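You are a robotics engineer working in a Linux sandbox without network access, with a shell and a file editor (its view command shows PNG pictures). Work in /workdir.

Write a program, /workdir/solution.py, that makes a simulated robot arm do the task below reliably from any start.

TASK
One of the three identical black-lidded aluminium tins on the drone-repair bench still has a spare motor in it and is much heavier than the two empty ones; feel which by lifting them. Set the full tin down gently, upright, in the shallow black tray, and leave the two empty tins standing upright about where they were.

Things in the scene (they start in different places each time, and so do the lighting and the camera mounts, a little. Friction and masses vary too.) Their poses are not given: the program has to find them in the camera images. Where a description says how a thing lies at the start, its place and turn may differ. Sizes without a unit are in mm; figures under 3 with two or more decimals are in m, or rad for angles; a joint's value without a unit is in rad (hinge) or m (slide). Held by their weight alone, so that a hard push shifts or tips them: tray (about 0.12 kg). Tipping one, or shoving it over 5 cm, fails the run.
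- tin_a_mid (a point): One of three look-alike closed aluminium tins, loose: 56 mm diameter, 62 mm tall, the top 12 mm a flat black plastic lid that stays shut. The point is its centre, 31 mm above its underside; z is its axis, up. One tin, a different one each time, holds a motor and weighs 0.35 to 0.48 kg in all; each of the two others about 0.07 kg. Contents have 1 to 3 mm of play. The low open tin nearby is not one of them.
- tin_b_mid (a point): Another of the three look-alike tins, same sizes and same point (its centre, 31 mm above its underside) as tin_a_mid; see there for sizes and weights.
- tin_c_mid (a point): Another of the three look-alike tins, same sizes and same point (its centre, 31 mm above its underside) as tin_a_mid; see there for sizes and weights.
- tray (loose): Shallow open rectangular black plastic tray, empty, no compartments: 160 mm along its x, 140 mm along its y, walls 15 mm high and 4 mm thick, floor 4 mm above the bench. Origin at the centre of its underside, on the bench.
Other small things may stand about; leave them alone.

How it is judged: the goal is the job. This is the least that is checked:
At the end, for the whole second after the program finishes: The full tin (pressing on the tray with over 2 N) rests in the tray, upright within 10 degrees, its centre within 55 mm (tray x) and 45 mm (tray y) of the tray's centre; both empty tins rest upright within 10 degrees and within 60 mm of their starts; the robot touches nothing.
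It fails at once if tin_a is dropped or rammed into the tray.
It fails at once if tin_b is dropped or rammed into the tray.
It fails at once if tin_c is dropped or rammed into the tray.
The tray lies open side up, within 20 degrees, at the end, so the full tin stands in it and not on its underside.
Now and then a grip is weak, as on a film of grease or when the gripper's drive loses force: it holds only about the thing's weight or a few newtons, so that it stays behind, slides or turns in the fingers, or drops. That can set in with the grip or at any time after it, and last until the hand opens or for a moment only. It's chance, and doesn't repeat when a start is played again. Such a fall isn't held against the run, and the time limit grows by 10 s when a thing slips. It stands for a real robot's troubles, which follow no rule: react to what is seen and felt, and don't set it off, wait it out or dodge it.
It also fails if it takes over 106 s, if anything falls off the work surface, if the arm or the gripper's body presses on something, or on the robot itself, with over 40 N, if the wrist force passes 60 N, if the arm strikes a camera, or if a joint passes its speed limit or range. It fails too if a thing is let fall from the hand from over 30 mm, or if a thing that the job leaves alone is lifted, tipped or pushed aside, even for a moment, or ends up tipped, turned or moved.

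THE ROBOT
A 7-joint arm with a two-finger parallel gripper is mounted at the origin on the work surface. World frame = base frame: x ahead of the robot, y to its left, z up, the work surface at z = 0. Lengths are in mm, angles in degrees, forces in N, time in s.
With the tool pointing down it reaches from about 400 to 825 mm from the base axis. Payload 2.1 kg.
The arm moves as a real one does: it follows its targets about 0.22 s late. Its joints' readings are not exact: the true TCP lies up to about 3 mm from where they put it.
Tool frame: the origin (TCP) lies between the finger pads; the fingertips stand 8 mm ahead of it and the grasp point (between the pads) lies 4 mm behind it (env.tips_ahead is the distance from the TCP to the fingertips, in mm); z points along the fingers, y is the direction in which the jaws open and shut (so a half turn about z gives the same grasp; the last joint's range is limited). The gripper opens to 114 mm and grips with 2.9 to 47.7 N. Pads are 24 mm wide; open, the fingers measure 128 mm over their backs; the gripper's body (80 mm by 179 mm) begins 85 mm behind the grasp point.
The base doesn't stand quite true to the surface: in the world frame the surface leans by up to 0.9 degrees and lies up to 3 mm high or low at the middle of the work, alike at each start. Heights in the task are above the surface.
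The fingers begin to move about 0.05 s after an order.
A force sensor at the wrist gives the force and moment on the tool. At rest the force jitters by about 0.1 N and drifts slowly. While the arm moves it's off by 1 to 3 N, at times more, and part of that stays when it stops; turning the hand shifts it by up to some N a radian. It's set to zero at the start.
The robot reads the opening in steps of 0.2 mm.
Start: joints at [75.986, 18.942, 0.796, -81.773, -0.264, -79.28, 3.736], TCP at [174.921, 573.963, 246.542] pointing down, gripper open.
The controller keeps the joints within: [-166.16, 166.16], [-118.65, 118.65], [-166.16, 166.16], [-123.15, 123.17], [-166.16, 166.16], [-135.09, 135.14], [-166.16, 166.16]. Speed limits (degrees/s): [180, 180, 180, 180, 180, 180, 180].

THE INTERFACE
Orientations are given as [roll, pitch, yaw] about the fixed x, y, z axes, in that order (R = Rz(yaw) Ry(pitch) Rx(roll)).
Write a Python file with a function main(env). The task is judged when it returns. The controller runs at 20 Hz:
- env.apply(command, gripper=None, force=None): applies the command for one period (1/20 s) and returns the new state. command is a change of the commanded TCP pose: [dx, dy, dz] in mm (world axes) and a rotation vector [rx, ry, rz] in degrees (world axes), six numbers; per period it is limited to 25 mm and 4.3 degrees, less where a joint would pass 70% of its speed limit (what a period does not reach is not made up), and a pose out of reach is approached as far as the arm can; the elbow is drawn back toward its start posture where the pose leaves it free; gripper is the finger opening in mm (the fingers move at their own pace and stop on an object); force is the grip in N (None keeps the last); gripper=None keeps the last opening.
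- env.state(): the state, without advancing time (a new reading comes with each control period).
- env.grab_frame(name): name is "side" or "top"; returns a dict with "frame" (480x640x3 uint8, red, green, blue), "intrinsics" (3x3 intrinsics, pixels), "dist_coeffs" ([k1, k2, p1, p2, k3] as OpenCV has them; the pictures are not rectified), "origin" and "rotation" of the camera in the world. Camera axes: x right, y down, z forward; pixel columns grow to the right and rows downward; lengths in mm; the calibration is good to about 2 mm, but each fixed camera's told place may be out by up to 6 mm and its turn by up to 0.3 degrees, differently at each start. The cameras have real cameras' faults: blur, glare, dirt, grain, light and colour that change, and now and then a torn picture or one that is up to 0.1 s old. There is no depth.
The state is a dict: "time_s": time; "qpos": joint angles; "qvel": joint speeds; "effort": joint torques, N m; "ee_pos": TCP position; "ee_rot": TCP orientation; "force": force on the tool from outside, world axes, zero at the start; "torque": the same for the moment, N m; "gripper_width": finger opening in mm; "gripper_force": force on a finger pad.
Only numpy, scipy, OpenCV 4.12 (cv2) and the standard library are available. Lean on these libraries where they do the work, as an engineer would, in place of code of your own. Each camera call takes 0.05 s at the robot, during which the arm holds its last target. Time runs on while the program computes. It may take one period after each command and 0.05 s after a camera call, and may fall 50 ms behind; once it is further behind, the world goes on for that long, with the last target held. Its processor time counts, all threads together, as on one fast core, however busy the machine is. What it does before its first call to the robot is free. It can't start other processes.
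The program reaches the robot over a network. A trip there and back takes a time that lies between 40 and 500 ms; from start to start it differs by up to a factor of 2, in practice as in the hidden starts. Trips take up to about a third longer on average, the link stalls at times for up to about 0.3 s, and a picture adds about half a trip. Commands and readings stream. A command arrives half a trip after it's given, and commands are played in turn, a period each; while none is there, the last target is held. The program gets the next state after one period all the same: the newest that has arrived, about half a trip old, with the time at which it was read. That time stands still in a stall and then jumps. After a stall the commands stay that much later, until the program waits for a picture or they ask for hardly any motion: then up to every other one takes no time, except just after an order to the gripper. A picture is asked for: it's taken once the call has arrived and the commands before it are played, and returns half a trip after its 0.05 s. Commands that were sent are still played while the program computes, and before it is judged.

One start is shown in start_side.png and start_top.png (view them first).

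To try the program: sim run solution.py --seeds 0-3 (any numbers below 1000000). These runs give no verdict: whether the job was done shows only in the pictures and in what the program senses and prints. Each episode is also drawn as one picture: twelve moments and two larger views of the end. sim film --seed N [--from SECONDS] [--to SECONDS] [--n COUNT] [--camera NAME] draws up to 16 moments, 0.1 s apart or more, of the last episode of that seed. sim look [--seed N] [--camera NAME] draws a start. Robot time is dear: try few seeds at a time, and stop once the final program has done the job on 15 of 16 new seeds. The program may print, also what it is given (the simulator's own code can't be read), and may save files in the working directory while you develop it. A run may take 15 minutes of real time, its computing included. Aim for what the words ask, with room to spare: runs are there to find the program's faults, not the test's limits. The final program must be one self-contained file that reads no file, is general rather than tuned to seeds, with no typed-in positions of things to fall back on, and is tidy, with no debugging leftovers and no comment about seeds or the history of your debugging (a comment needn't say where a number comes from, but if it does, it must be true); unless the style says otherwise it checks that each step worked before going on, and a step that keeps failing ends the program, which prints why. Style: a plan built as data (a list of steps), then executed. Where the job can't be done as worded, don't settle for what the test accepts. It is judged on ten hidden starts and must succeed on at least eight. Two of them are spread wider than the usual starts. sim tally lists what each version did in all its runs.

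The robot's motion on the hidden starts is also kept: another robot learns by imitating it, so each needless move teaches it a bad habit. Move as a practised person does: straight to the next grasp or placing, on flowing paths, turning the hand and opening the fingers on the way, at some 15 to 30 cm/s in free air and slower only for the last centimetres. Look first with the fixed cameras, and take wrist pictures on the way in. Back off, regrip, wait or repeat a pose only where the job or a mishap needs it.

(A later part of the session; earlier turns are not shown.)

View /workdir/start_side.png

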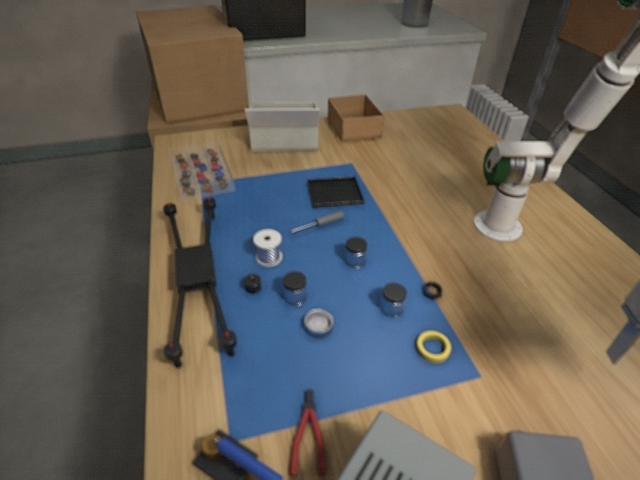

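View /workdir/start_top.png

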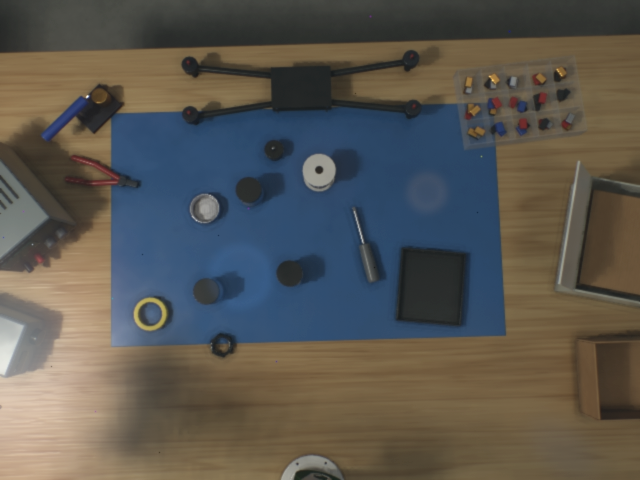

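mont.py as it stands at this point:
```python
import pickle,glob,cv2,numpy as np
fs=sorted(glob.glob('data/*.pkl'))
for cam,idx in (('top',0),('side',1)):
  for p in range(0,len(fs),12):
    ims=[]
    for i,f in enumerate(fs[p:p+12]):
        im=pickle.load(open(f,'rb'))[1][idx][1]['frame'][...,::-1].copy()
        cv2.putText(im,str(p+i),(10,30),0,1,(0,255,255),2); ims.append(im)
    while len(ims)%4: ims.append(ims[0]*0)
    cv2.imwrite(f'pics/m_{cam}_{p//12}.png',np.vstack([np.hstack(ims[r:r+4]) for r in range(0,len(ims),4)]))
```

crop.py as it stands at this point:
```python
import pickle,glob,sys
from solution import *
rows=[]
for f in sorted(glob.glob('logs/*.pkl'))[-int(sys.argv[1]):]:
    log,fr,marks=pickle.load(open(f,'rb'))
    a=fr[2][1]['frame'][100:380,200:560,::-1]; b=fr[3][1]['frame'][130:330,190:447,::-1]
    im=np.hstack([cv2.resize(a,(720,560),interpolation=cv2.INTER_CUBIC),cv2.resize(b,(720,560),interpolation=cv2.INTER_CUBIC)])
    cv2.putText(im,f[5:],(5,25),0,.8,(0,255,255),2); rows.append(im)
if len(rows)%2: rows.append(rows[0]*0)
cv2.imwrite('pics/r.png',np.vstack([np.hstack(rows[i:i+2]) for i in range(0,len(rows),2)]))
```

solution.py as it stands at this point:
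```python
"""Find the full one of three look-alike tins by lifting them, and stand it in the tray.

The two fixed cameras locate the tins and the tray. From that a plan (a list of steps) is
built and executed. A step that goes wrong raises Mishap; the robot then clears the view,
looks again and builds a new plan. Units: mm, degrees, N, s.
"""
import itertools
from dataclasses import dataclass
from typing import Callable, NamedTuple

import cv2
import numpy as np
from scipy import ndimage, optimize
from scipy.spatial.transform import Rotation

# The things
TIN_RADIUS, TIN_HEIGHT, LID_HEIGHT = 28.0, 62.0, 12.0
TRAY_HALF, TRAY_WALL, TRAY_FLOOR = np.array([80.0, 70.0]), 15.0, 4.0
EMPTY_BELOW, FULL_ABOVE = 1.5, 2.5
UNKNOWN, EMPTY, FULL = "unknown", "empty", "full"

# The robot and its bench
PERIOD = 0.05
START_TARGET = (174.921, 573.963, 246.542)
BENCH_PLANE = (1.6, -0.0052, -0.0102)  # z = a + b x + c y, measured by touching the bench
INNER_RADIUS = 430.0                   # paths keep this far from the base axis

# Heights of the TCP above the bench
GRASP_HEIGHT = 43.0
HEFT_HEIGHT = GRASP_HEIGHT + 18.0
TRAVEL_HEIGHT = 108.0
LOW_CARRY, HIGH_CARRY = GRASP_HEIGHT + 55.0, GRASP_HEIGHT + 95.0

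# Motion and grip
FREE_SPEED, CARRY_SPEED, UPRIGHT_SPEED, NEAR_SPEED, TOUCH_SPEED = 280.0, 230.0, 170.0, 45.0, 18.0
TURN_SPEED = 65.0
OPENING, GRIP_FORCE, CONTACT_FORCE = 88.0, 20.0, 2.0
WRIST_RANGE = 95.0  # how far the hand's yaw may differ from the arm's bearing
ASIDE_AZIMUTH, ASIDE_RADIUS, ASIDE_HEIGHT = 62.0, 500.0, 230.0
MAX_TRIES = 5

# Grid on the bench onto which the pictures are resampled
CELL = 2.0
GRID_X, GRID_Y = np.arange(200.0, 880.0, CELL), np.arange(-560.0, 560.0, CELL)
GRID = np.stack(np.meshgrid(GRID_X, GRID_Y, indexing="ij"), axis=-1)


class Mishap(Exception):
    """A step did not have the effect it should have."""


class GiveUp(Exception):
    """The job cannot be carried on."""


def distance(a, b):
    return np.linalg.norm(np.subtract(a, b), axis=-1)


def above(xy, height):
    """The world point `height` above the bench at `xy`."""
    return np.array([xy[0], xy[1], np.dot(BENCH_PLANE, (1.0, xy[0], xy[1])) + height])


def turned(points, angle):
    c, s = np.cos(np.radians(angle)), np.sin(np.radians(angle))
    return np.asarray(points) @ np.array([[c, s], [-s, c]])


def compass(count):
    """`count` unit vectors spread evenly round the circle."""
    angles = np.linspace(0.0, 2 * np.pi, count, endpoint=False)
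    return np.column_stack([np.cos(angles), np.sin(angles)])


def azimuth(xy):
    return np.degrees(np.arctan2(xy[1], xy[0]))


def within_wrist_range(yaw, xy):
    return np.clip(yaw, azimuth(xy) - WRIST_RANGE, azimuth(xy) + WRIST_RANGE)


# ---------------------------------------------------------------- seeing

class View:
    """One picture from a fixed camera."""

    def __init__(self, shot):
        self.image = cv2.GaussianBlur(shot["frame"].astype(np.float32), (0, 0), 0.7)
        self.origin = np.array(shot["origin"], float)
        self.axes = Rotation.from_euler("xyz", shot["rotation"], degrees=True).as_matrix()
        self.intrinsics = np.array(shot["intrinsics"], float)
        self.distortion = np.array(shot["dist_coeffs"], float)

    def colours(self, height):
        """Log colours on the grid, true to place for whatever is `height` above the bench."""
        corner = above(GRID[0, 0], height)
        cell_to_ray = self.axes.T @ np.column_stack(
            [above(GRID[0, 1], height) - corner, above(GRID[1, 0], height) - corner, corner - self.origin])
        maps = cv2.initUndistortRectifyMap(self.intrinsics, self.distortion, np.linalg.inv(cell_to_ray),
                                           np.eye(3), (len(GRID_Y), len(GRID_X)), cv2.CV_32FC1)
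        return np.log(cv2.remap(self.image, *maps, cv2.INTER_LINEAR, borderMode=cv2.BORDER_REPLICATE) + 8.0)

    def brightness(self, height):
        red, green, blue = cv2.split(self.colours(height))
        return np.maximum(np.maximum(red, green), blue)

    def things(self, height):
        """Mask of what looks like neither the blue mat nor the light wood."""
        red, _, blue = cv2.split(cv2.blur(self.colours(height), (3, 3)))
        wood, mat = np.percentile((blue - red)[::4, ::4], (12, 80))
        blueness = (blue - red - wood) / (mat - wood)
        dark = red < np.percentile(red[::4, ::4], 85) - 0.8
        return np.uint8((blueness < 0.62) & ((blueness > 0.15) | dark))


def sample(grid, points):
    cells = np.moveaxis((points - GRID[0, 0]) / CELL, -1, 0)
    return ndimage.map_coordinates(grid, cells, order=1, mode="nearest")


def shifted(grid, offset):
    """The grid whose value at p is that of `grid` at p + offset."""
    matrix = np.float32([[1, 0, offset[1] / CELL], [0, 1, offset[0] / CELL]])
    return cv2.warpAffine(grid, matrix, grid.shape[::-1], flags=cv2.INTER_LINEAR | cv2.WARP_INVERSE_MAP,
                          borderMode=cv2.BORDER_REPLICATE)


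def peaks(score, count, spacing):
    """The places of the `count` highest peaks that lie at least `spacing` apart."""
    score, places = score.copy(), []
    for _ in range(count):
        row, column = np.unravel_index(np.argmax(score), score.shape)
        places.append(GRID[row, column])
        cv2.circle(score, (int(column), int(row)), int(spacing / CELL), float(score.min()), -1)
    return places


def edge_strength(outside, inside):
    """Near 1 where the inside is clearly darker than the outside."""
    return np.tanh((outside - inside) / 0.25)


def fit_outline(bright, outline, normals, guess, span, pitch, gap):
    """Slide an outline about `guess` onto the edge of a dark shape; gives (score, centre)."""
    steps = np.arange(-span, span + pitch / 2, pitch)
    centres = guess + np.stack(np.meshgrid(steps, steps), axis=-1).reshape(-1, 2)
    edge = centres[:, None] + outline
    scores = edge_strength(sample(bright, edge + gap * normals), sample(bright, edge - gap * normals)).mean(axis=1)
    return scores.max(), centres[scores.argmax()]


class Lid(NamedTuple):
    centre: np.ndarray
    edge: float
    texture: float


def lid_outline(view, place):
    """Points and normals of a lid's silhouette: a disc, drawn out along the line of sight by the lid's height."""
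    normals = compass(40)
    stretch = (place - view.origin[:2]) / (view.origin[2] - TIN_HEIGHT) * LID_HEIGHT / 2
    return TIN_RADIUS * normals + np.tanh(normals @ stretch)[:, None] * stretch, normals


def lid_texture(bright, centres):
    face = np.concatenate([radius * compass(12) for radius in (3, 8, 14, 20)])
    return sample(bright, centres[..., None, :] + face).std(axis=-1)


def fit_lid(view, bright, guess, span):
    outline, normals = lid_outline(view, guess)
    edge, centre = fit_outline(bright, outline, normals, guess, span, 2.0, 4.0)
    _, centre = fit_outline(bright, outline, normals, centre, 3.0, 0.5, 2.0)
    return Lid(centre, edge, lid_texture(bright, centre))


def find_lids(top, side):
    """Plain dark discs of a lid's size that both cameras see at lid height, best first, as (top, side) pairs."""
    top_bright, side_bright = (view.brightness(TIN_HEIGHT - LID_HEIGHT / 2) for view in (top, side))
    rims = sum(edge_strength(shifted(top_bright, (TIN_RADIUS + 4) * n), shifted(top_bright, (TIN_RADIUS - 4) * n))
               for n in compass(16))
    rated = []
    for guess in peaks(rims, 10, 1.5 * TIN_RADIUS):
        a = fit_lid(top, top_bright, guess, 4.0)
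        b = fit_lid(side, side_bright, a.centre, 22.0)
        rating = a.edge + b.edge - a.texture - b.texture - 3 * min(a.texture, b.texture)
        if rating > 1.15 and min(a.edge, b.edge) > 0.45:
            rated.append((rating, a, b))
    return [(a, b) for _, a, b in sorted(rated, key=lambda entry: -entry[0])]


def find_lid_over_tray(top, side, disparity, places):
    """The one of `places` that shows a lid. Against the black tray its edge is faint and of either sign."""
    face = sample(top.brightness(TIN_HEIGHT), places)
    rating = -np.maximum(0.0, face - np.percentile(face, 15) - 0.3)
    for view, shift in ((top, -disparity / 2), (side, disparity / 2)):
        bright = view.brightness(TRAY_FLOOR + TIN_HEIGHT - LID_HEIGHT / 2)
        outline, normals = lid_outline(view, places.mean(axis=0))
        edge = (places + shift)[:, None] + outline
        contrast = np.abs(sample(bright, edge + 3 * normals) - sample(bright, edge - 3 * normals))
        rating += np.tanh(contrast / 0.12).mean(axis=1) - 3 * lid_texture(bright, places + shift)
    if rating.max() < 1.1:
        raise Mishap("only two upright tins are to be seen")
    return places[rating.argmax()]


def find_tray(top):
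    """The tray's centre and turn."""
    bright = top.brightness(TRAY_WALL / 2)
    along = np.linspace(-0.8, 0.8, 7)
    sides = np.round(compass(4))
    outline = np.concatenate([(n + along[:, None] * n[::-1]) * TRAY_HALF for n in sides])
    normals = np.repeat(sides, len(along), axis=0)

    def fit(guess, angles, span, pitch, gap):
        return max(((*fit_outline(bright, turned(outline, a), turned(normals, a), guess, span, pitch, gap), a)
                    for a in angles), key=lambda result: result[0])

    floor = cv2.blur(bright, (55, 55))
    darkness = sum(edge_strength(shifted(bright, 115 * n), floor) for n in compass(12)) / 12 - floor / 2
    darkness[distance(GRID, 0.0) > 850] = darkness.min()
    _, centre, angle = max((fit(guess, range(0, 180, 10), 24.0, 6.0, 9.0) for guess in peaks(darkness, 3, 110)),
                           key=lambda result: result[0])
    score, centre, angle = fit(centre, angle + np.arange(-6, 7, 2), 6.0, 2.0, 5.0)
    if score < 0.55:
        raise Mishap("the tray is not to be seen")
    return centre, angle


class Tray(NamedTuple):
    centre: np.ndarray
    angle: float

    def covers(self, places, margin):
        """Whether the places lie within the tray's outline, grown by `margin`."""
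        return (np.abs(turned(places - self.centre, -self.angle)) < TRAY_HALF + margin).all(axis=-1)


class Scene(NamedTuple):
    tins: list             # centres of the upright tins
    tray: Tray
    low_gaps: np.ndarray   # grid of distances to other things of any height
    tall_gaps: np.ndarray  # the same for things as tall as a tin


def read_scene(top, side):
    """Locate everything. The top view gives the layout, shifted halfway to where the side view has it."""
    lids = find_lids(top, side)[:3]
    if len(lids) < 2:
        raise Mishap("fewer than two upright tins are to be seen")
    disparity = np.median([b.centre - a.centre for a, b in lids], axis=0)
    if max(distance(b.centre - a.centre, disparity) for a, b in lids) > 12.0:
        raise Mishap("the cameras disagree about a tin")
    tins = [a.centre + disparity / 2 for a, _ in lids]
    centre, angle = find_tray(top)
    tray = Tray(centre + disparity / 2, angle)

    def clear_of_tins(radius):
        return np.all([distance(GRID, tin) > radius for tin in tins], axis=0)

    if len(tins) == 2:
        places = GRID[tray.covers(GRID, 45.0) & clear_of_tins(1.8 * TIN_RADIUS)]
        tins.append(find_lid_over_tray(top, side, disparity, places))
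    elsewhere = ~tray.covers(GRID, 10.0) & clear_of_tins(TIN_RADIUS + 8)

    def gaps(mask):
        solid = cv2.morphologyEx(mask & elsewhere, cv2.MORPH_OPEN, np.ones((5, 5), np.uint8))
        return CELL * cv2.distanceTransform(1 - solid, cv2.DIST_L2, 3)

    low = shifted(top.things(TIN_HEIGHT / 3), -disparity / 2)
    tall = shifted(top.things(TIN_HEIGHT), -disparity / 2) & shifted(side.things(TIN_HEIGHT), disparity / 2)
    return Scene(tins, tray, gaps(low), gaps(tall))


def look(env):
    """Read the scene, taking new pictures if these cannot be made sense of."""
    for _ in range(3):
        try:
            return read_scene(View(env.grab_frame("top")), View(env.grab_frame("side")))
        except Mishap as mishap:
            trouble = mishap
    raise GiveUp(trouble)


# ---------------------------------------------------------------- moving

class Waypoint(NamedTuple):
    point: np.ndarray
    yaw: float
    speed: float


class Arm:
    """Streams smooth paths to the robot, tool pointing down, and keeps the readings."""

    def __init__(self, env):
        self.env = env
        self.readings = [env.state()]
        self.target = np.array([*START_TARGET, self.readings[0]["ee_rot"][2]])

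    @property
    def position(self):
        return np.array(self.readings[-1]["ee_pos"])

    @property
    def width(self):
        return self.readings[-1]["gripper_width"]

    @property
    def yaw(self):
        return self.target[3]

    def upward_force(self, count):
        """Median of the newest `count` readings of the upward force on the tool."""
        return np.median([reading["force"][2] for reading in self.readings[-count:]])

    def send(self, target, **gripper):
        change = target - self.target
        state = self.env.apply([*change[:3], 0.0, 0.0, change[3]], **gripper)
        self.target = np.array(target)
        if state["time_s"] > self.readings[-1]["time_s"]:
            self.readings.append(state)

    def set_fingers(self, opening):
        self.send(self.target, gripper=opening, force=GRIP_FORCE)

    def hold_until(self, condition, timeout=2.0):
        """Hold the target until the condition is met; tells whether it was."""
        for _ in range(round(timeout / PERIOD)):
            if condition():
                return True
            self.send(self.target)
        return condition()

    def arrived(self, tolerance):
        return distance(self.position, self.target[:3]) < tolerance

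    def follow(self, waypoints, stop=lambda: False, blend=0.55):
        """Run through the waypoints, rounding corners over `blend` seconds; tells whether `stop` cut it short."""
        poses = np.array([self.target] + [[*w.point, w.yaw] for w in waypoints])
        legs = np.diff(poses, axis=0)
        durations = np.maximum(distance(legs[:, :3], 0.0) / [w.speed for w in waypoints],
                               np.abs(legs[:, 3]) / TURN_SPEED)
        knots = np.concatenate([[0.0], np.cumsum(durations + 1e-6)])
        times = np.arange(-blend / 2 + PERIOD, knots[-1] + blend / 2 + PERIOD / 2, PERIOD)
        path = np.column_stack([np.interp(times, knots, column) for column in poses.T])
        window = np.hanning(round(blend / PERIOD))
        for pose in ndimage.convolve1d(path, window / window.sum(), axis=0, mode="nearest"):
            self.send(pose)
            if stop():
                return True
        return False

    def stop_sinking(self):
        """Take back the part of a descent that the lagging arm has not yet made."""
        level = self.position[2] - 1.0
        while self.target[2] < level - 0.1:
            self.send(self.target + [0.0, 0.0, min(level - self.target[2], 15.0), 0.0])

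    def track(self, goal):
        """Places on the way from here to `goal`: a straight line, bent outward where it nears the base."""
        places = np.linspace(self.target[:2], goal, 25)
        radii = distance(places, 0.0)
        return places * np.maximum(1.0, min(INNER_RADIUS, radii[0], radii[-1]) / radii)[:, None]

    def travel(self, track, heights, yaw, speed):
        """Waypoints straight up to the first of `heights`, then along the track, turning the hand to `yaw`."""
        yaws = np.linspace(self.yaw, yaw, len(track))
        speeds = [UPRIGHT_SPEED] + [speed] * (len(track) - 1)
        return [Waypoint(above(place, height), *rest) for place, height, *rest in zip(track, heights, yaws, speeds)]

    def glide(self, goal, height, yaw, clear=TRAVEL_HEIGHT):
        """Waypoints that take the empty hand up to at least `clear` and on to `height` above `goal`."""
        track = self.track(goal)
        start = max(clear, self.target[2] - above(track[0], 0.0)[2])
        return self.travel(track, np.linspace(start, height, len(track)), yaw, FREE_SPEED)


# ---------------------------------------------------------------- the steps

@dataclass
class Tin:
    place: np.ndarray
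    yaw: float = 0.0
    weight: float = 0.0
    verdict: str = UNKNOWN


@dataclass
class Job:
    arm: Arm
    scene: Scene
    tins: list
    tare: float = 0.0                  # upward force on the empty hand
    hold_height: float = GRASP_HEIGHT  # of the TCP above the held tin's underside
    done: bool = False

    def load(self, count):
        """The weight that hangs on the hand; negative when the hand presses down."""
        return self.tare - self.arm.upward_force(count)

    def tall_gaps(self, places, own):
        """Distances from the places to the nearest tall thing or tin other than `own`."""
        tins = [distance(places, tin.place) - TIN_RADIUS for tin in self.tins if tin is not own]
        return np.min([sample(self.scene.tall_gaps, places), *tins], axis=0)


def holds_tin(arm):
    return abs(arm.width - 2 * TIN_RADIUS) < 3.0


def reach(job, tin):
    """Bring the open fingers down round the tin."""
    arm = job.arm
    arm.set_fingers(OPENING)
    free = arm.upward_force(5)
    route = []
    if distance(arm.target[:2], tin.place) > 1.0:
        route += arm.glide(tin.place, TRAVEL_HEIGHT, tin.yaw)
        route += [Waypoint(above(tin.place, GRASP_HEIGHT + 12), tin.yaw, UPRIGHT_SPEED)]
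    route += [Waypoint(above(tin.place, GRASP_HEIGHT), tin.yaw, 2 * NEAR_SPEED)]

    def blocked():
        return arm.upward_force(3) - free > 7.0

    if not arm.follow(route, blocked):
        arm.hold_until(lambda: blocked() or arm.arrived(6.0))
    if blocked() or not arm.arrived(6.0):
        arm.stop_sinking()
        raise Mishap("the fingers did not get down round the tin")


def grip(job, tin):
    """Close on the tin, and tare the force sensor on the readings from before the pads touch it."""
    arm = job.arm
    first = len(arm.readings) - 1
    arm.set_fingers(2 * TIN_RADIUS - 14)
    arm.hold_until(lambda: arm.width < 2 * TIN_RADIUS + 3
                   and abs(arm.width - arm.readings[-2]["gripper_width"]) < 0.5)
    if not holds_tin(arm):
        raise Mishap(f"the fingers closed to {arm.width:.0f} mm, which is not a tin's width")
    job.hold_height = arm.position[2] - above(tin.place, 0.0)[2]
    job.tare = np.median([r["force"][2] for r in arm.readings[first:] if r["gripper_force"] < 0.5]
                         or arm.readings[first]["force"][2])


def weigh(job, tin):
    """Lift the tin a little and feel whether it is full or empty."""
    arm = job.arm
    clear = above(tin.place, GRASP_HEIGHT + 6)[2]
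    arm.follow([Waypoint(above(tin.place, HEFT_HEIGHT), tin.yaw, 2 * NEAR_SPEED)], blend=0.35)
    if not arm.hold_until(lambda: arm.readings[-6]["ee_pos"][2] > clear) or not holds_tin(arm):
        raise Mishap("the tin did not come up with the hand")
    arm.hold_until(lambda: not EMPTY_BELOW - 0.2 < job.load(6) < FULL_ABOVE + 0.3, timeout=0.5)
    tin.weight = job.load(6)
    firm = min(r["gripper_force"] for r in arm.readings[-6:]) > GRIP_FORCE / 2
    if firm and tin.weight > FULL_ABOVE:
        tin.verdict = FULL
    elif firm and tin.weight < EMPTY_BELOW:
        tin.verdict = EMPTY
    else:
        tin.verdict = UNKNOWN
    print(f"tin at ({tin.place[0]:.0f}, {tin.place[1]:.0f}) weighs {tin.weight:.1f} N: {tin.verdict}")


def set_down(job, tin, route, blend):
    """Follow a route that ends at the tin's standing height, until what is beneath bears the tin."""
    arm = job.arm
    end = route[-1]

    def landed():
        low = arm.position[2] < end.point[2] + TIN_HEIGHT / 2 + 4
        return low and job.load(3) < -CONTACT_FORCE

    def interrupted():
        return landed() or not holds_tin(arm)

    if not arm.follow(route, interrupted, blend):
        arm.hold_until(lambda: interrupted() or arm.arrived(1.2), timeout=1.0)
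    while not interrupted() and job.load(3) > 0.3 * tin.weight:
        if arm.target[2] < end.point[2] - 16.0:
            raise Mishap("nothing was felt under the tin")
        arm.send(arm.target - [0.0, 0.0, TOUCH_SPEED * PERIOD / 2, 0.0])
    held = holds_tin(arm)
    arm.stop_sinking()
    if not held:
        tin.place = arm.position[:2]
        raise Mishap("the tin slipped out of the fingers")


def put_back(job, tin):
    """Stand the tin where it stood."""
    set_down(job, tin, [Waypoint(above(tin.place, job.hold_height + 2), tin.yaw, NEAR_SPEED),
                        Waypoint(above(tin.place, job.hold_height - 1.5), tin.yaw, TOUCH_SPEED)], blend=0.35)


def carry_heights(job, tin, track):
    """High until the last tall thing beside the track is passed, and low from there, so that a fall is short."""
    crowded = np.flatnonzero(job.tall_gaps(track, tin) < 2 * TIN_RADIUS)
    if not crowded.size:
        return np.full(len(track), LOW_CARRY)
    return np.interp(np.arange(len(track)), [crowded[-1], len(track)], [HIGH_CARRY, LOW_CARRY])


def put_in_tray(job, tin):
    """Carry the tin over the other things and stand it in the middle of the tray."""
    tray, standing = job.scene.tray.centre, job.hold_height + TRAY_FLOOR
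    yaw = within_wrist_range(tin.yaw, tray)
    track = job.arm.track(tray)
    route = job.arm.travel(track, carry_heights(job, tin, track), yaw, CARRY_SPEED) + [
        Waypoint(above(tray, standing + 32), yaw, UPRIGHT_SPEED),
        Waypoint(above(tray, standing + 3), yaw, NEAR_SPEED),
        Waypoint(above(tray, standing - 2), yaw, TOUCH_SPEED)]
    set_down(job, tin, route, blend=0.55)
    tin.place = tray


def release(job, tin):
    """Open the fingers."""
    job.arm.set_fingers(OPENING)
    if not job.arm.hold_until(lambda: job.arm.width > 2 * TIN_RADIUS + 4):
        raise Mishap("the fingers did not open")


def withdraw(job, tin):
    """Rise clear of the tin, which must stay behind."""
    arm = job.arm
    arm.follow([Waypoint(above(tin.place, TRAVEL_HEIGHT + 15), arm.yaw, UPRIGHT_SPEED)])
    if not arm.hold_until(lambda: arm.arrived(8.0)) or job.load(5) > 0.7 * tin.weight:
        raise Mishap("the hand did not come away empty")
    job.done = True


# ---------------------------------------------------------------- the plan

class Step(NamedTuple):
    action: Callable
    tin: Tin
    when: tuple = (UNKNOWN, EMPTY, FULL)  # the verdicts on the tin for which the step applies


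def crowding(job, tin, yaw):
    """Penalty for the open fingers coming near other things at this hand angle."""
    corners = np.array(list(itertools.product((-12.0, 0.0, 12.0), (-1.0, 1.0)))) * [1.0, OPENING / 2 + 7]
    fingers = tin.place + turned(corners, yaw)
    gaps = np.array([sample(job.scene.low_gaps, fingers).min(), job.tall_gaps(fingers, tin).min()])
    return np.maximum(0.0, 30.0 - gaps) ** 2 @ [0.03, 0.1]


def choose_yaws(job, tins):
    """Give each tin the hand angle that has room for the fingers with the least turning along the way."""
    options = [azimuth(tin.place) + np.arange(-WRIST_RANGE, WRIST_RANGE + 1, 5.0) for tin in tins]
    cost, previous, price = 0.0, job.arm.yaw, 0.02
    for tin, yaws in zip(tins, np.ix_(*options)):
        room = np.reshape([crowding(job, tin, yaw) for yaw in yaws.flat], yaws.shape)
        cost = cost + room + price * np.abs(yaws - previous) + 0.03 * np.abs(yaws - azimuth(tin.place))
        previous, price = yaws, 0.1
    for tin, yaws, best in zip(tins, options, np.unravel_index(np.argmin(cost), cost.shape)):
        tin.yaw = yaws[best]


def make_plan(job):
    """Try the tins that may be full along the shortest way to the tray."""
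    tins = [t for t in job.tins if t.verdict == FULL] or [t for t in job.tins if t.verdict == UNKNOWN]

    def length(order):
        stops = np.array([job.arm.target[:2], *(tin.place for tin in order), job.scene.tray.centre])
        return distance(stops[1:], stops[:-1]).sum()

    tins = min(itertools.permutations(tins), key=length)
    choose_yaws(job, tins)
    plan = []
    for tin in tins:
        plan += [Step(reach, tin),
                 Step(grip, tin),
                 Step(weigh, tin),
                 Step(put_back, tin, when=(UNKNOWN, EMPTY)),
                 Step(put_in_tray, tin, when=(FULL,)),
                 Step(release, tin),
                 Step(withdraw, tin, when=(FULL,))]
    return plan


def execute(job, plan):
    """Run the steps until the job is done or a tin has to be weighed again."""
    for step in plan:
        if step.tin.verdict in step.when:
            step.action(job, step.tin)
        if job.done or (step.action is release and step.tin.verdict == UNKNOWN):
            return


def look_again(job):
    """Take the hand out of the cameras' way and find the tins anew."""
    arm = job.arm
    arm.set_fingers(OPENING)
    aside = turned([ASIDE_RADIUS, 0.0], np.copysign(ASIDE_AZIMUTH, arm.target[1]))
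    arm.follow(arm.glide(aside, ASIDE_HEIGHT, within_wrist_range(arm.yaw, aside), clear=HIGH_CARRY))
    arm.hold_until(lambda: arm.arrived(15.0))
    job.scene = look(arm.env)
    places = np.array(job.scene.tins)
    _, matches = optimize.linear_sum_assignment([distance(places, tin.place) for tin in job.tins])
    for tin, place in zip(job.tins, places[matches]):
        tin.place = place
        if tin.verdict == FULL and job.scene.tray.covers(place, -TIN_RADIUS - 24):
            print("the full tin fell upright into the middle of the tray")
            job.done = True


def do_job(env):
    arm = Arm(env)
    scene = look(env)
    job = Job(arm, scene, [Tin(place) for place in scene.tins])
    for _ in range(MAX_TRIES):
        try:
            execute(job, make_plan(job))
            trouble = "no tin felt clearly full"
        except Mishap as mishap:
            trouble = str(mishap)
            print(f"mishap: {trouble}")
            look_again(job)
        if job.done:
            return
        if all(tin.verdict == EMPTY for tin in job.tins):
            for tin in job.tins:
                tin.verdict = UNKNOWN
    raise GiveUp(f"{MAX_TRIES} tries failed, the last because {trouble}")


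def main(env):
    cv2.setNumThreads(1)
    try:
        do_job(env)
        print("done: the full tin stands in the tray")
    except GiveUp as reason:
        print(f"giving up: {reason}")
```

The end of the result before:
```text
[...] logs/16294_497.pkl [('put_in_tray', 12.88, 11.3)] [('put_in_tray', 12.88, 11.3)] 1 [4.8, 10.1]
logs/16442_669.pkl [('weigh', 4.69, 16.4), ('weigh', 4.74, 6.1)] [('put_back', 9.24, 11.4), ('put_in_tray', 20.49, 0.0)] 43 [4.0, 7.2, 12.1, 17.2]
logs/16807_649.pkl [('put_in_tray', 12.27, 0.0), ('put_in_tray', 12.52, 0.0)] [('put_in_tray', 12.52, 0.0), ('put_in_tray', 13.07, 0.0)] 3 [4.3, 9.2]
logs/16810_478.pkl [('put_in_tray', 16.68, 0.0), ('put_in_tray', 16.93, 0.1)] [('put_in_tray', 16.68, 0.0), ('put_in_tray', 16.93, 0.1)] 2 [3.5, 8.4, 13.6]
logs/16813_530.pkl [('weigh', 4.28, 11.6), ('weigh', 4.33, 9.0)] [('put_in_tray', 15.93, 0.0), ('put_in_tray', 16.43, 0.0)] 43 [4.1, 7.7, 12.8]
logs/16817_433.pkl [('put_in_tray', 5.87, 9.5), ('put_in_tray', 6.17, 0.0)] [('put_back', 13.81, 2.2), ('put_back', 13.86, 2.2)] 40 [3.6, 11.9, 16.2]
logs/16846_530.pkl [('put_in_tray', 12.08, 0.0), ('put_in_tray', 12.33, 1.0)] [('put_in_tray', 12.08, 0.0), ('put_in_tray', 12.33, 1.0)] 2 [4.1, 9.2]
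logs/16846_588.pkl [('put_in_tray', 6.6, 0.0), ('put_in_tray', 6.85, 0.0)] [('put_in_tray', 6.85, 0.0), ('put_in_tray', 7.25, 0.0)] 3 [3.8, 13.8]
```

```bash
cd /workdir; python - <<'E'
s=open('solution.py').read()
def rep(a,b):
    global s
    assert s.count(a)==1,a
    s=s.replace(a,b)
rep('''START_TARGET = (174.921, 573.963, 246.542)
BENCH_PLANE = (1.6, -0.0052, -0.0102)  # z = a + b x + c y, measured by touching the bench
INNER_RADIUS = 430.0                   # paths keep this far from the base axis
''','''FIRST_TARGET_OFFSET = (2.0, -1.85, 0.1)  # the controller's first target, less the first TCP reading
BENCH_PLANE = (1.6, -0.0052, -0.0102)    # z = a + b x + c y, measured by touching the bench
REACH = (390.0, 850.0)                   # things are looked for within these radii of the base axis
INNER_RADIUS = 430.0                     # paths keep this far from the base axis
WRIST_RANGE = 95.0                       # how far the hand's yaw may differ from the arm's bearing
ASIDE_AZIMUTH, ASIDE_RADIUS = 62.0, 500.0  # where the hand is out of both cameras' way
''')
rep("WRIST_RANGE = 95.0  # how far the hand's yaw may differ from the arm's bearing\nASIDE_AZIMUTH, ASIDE_RADIUS, ASIDE_HEIGHT = 62.0, 500.0, 230.0\nMAX_TRIES = 5","MAX_TRIES = 6")
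rep("GRASP_HEIGHT + 95.0\n","GRASP_HEIGHT + 95.0\nASIDE_HEIGHT = 230.0\n")
rep('''        self.readings = [env.state()]
        self.target = np.array([*START_TARGET, self.readings[0]["ee_rot"][2]])
''','''        self.readings = [env.state()]
        self.target = np.append(self.position + FIRST_TARGET_OFFSET, self.readings[0]["ee_rot"][2])  # x, y, z, yaw
''')
rep('''indexing="ij"), axis=-1)
''','''indexing="ij"), axis=-1)
IN_REACH = (np.linalg.norm(GRID, axis=-1) > REACH[0]) & (np.linalg.norm(GRID, axis=-1) < REACH[1])
''')
rep('''    """The places of the `count` highest peaks that lie at least `spacing` apart."""
    score, places = score.copy(), []
''','''    """The places of the `count` highest peaks within reach that lie at least `spacing` apart."""
    score, places = np.where(IN_REACH, score, score.min()), []
''')
rep("    darkness[distance(GRID, 0.0) > 850] = darkness.min()\n","")
rep("peaks(rims, 10,","peaks(rims, 8,")
rep("rating > 1.15 and min(a.edge, b.edge) > 0.45","rating > 1.0 and min(a.edge, b.edge) > 0.35")
rep("def read_scene(top, side):","def read_scene(top, side, tolerance):")
rep("in lids) > 12.0:","in lids) > tolerance:")
rep('''    """Read the scene, taking new pictures if these cannot be made sense of."""
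    for _ in range(3):''','''    """Read the scene. Pictures that make no sense are taken again, and the cameras may then disagree more."""
    for tolerance in (9.0, 14.0, 25.0):''')
rep('View(env.grab_frame("side")))','View(env.grab_frame("side")), tolerance)')
rep('''    """A step did not have the effect it should have."""
''','''    """A step did not have the effect it should have, and things may have moved."""


class Doubt(Exception):
    """The weighing has to be repeated; nothing has moved."""
''')
rep('''    def arrived(self''','''    def is_at(self, place):
        return distance(self.target[:2], place) < 1.0

    def arrived(self''')
rep("    if distance(arm.target[:2], tin.place) > 1.0:","    if not arm.is_at(tin.place):")
rep('''    options = [azimuth(tin.place) + np.arange(-WRIST_RANGE, WRIST_RANGE + 1, 5.0) for tin in tins]
''','''    turns = np.arange(-WRIST_RANGE, WRIST_RANGE + 1, 5.0)
    options = [[job.arm.yaw] if job.arm.is_at(tin.place) else azimuth(tin.place) + turns for tin in tins]
''')
rep('''def withdraw(job, tin):''','''def doubt_tin(job, tin):
    """Have this tin gripped and weighed anew."""
    raise Doubt("the grip was weak or the weight unclear")


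def doubt_all(job, _):
    """One tin is full, so if all felt empty they are all weighed anew."""
    if all(tin.verdict == EMPTY for tin in job.tins):
        for tin in job.tins:
            tin.verdict = UNKNOWN
    raise Doubt("no tin felt full")


def withdraw(job, tin):''')
rep('''                 Step(withdraw, tin, when=(FULL,))]
    return plan
''','''                 Step(withdraw, tin, when=(FULL,)),
                 Step(doubt_tin, tin, when=(UNKNOWN,))]
    return plan + [Step(doubt_all, tins[-1])]
''')
rep('''    """Run the steps until the job is done or a tin has to be weighed again."""
    for step in plan:
        if step.tin.verdict in step.when:
            step.action(job, step.tin)
        if job.done or (step.action is release and step.tin.verdict == UNKNOWN):
            return
''','''    """Run the steps that apply, until the job is done."""
    for step in plan:
        if not job.done and step.tin.verdict in step.when:
            step.action(job, step.tin)
''')
rep('''            trouble = "no tin felt clearly full"
        except Mishap as mishap:
            trouble = str(mishap)
            print(f"mishap: {trouble}")
            look_again(job)
        if job.done:
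            return
        if all(tin.verdict == EMPTY for tin in job.tins):
            for tin in job.tins:
                tin.verdict = UNKNOWN
    raise GiveUp(f"{MAX_TRIES} tries failed, the last because {trouble}")
''','''        except Doubt as doubt:
            print(f"weighing again: {doubt}")
        except Mishap as mishap:
            print(f"looking again: {mishap}")
            look_again(job)
        if job.done:
            return
    raise GiveUp(f"the same job went wrong {MAX_TRIES} times, for the reasons above")
''')
rep("the same job went wrong {MAX_TRIES} times","{MAX_TRIES} tries went wrong")
rep('''built and executed. A step that goes wrong raises Mishap; the robot then clears the view,
looks again and builds a new plan. Units: mm, degrees, N, s.''','''built and executed. Each step checks its own effect. After an unclear weighing a new plan is
built; after a mishap the robot first clears the view and looks again. A tin that has fallen
on its side is not set up again: the program then stops and says so. Units: mm, degrees, N, s.''')
open('solution.py','w').write(s)
E
cat > t5.py <<'E'
import pickle,glob
import solution as S
from solution import *
src=open('solution.py').read().replace("if rating > 1.0 and min(a.edge, b.edge) > 0.35","RR.append((round(float(rating),2),round(float(min(a.edge,b.edge)),2)))\n        if rating > 1.0 and min(a.edge, b.edge) > 0.35")
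import sys,types; m=types.ModuleType('m'); sys.modules['m']=m; m.RR=[]; exec(src,m.__dict__)
for f in sorted(glob.glob('data/*.pkl'))+sorted(glob.glob('logs/*.pkl')):
    fr=pickle.load(open(f,'rb'))[1]; m.RR.clear()
    try: sc=m.read_scene(m.View(fr[-2][1]),m.View(fr[-1][1]),9); r=sc.tray.centre.round()
    except m.Mishap as e: r=e
    print(f,sorted(m.RR)[::-1][1:4],r)
E
python t5.py
```

```text
data/000.pkl [(1.7, 0.8), (1.49, 0.6), (0.76, 0.37)] [ 469. -156.]
data/001.pkl [(1.54, 0.82), (1.51, 0.85), (0.18, 0.24)] [ 435. -310.]
data/002.pkl [(1.79, 0.91), (1.73, 0.9), (0.57, 0.31)] [ 497. -334.]
data/003.pkl [(1.68, 0.88), (1.68, 0.84), (0.48, 0.73)] [ 614. -143.]
data/15099201.pkl [(1.78, 0.92), (1.73, 0.94), (0.68, 0.29)] [ 556. -365.]
data/15099434.pkl [(1.72, 0.86), (1.68, 0.81), (0.36, 0.38)] [ 622. -254.]
data/15099472.pkl [(1.75, 0.88), (1.75, 0.88), (0.47, 0.67)] [ 578. -348.]
data/15099499.pkl [(1.81, 0.9), (1.79, 0.88), (0.58, 0.72)] [ 507. -235.]
data/15106017.pkl [(1.76, 0.88), (1.76, 0.85), (0.55, 0.68)] [ 497. -244.]
data/15106196.pkl [(1.73, 0.92), (1.67, 0.88), (0.72, 0.69)] [ 640. -198.]
data/15106457.pkl [(1.65, 0.83), (1.55, 0.68), (0.82, 0.71)] [ 649. -199.]
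data/15106520.pkl [(1.68, 0.87), (1.55, 0.77), (0.41, 0.1)] [ 433. -374.]
data/15112936.pkl [(1.77, 0.91), (1.6, 0.78), (0.83, 0.42)] [ 478. -153.]
data/15113756.pkl [(1.72, 0.93), (1.68, 0.9), (0.14, 0.49)] [ 533. -248.]
data/15114098.pkl [(1.71, 0.87), (1.7, 0.88), (0.36, 0.59)] [ 530. -149.]
data/15114129.pkl [(1.72, 0.9), (1.67, 0.88), (0.38, 0.55)] [ 590. -329.]
data/15119702.pkl [(1.7, 0.92), (1.4, 0.61), (0.59, 0.69)] [ 494. -217.]
data/15121135.pkl [(1.74, 0.87), (1.66, 0.79), (0.76, 0.65)] [ 466. -219.]
data/15121286.pkl [(1.7, 0.86), (1.68, 0.88), (0.15, 0.19)] [ 562. -334.]
data/15121570.pkl [(1.78, 0.88), (1.77, 0.92), (0.22, 0.16)] [ 629. -180.]
data/15125819.pkl [(1.73, 0.9), (1.71, 0.9), (0.46, 0.66)] [ 521. -294.]
data/15127922.pkl [(1.83, 0.95), (1.4, 0.85), (0.56, 0.17)] [ 561. -178.]
data/15128265.pkl [(1.65, 0.79), (1.59, 0.86), (0.39, 0.33)] [ 391. -377.]
data/15128659.pkl [(1.75, 0.85), (1.7, 0.85), (0.54, 0.16)] [ 535. -371.]
data/15132202.pkl [(1.72, 0.92), (1.63, 0.86), (0.39, 0.25)] [ 385. -191.]
data/15135187.pkl [(1.78, 0.9), (1.76, 0.88), (0.49, 0.12)] [ 470. -350.]
data/15135294.pkl [(1.79, 0.89), (1.76, 0.86), (0.62, 0.27)] [ 595. -360.]
data/15135369.pkl [(1.76, 0.91), (1.74, 0.91), (0.33, 0.16)] [ 508. -140.]
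logs/15899_434.pkl [(1.54, 0.88), (0.18, 0.24), (-0.08, 0.26)] [ 434. -310.]
logs/15901_613.pkl [(1.69, 0.87), (0.42, 0.73), (0.04, 0.2)] [ 614. -143.]
logs/15902_469.pkl [(1.51, 0.63), (0.77, 0.36), (0.73, 0.52)] [ 471. -157.]
logs/15910_497.pkl [(1.77, 0.9), (0.59, 0.31), (0.48, 0.56)] [ 497. -335.]
logs/16183_577.pkl [(1.75, 0.88), (0.41, 0.17), (0.28, 0.67)] only two upright tins are to be seen
logs/16199_622.pkl [(1.73, 0.87), (0.34, 0.35), (0.03, 0.31)] only two upright tins are to be seen
logs/16215_507.pkl [(1.78, 0.87), (0.57, 0.13), (0.56, 0.72)] only two upright tins are to be seen
logs/16215_558.pkl [(1.75, 0.94), (0.72, 0.32), (0.28, 0.66)] only two upright tins are to be seen
logs/16294_497.pkl [(1.78, 0.86), (0.6, 0.69), (-0.12, 0.21)] only two upright tins are to be seen
logs/16442_669.pkl [(1.71, 0.9), (0.72, 0.67), (0.29, 0.16)] only two upright tins are to be seen
logs/16807_649.pkl [(1.55, 0.69), (0.81, 0.7), (0.53, 0.19)] only two upright tins are to be seen
logs/16810_478.pkl [(1.68, 0.8), (0.27, 0.31), (0.24, 0.21)] [ 478. -152.]
logs/16813_530.pkl [(1.68, 0.89), (0.44, 0.4), (0.22, 0.51)] only two upright tins are to be seen
logs/16817_433.pkl [(1.68, 0.87), (0.6, 0.33), (0.29, 0.35)] [ 433. -375.]
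logs/16846_530.pkl [(1.71, 0.87), (0.44, 0.43), (0.42, 0.15)] only two upright tins are to be seen
logs/16846_588.pkl [(1.66, 0.88), (0.33, 0.52), (0.24, 0.17)] [ 588. -329.]
```

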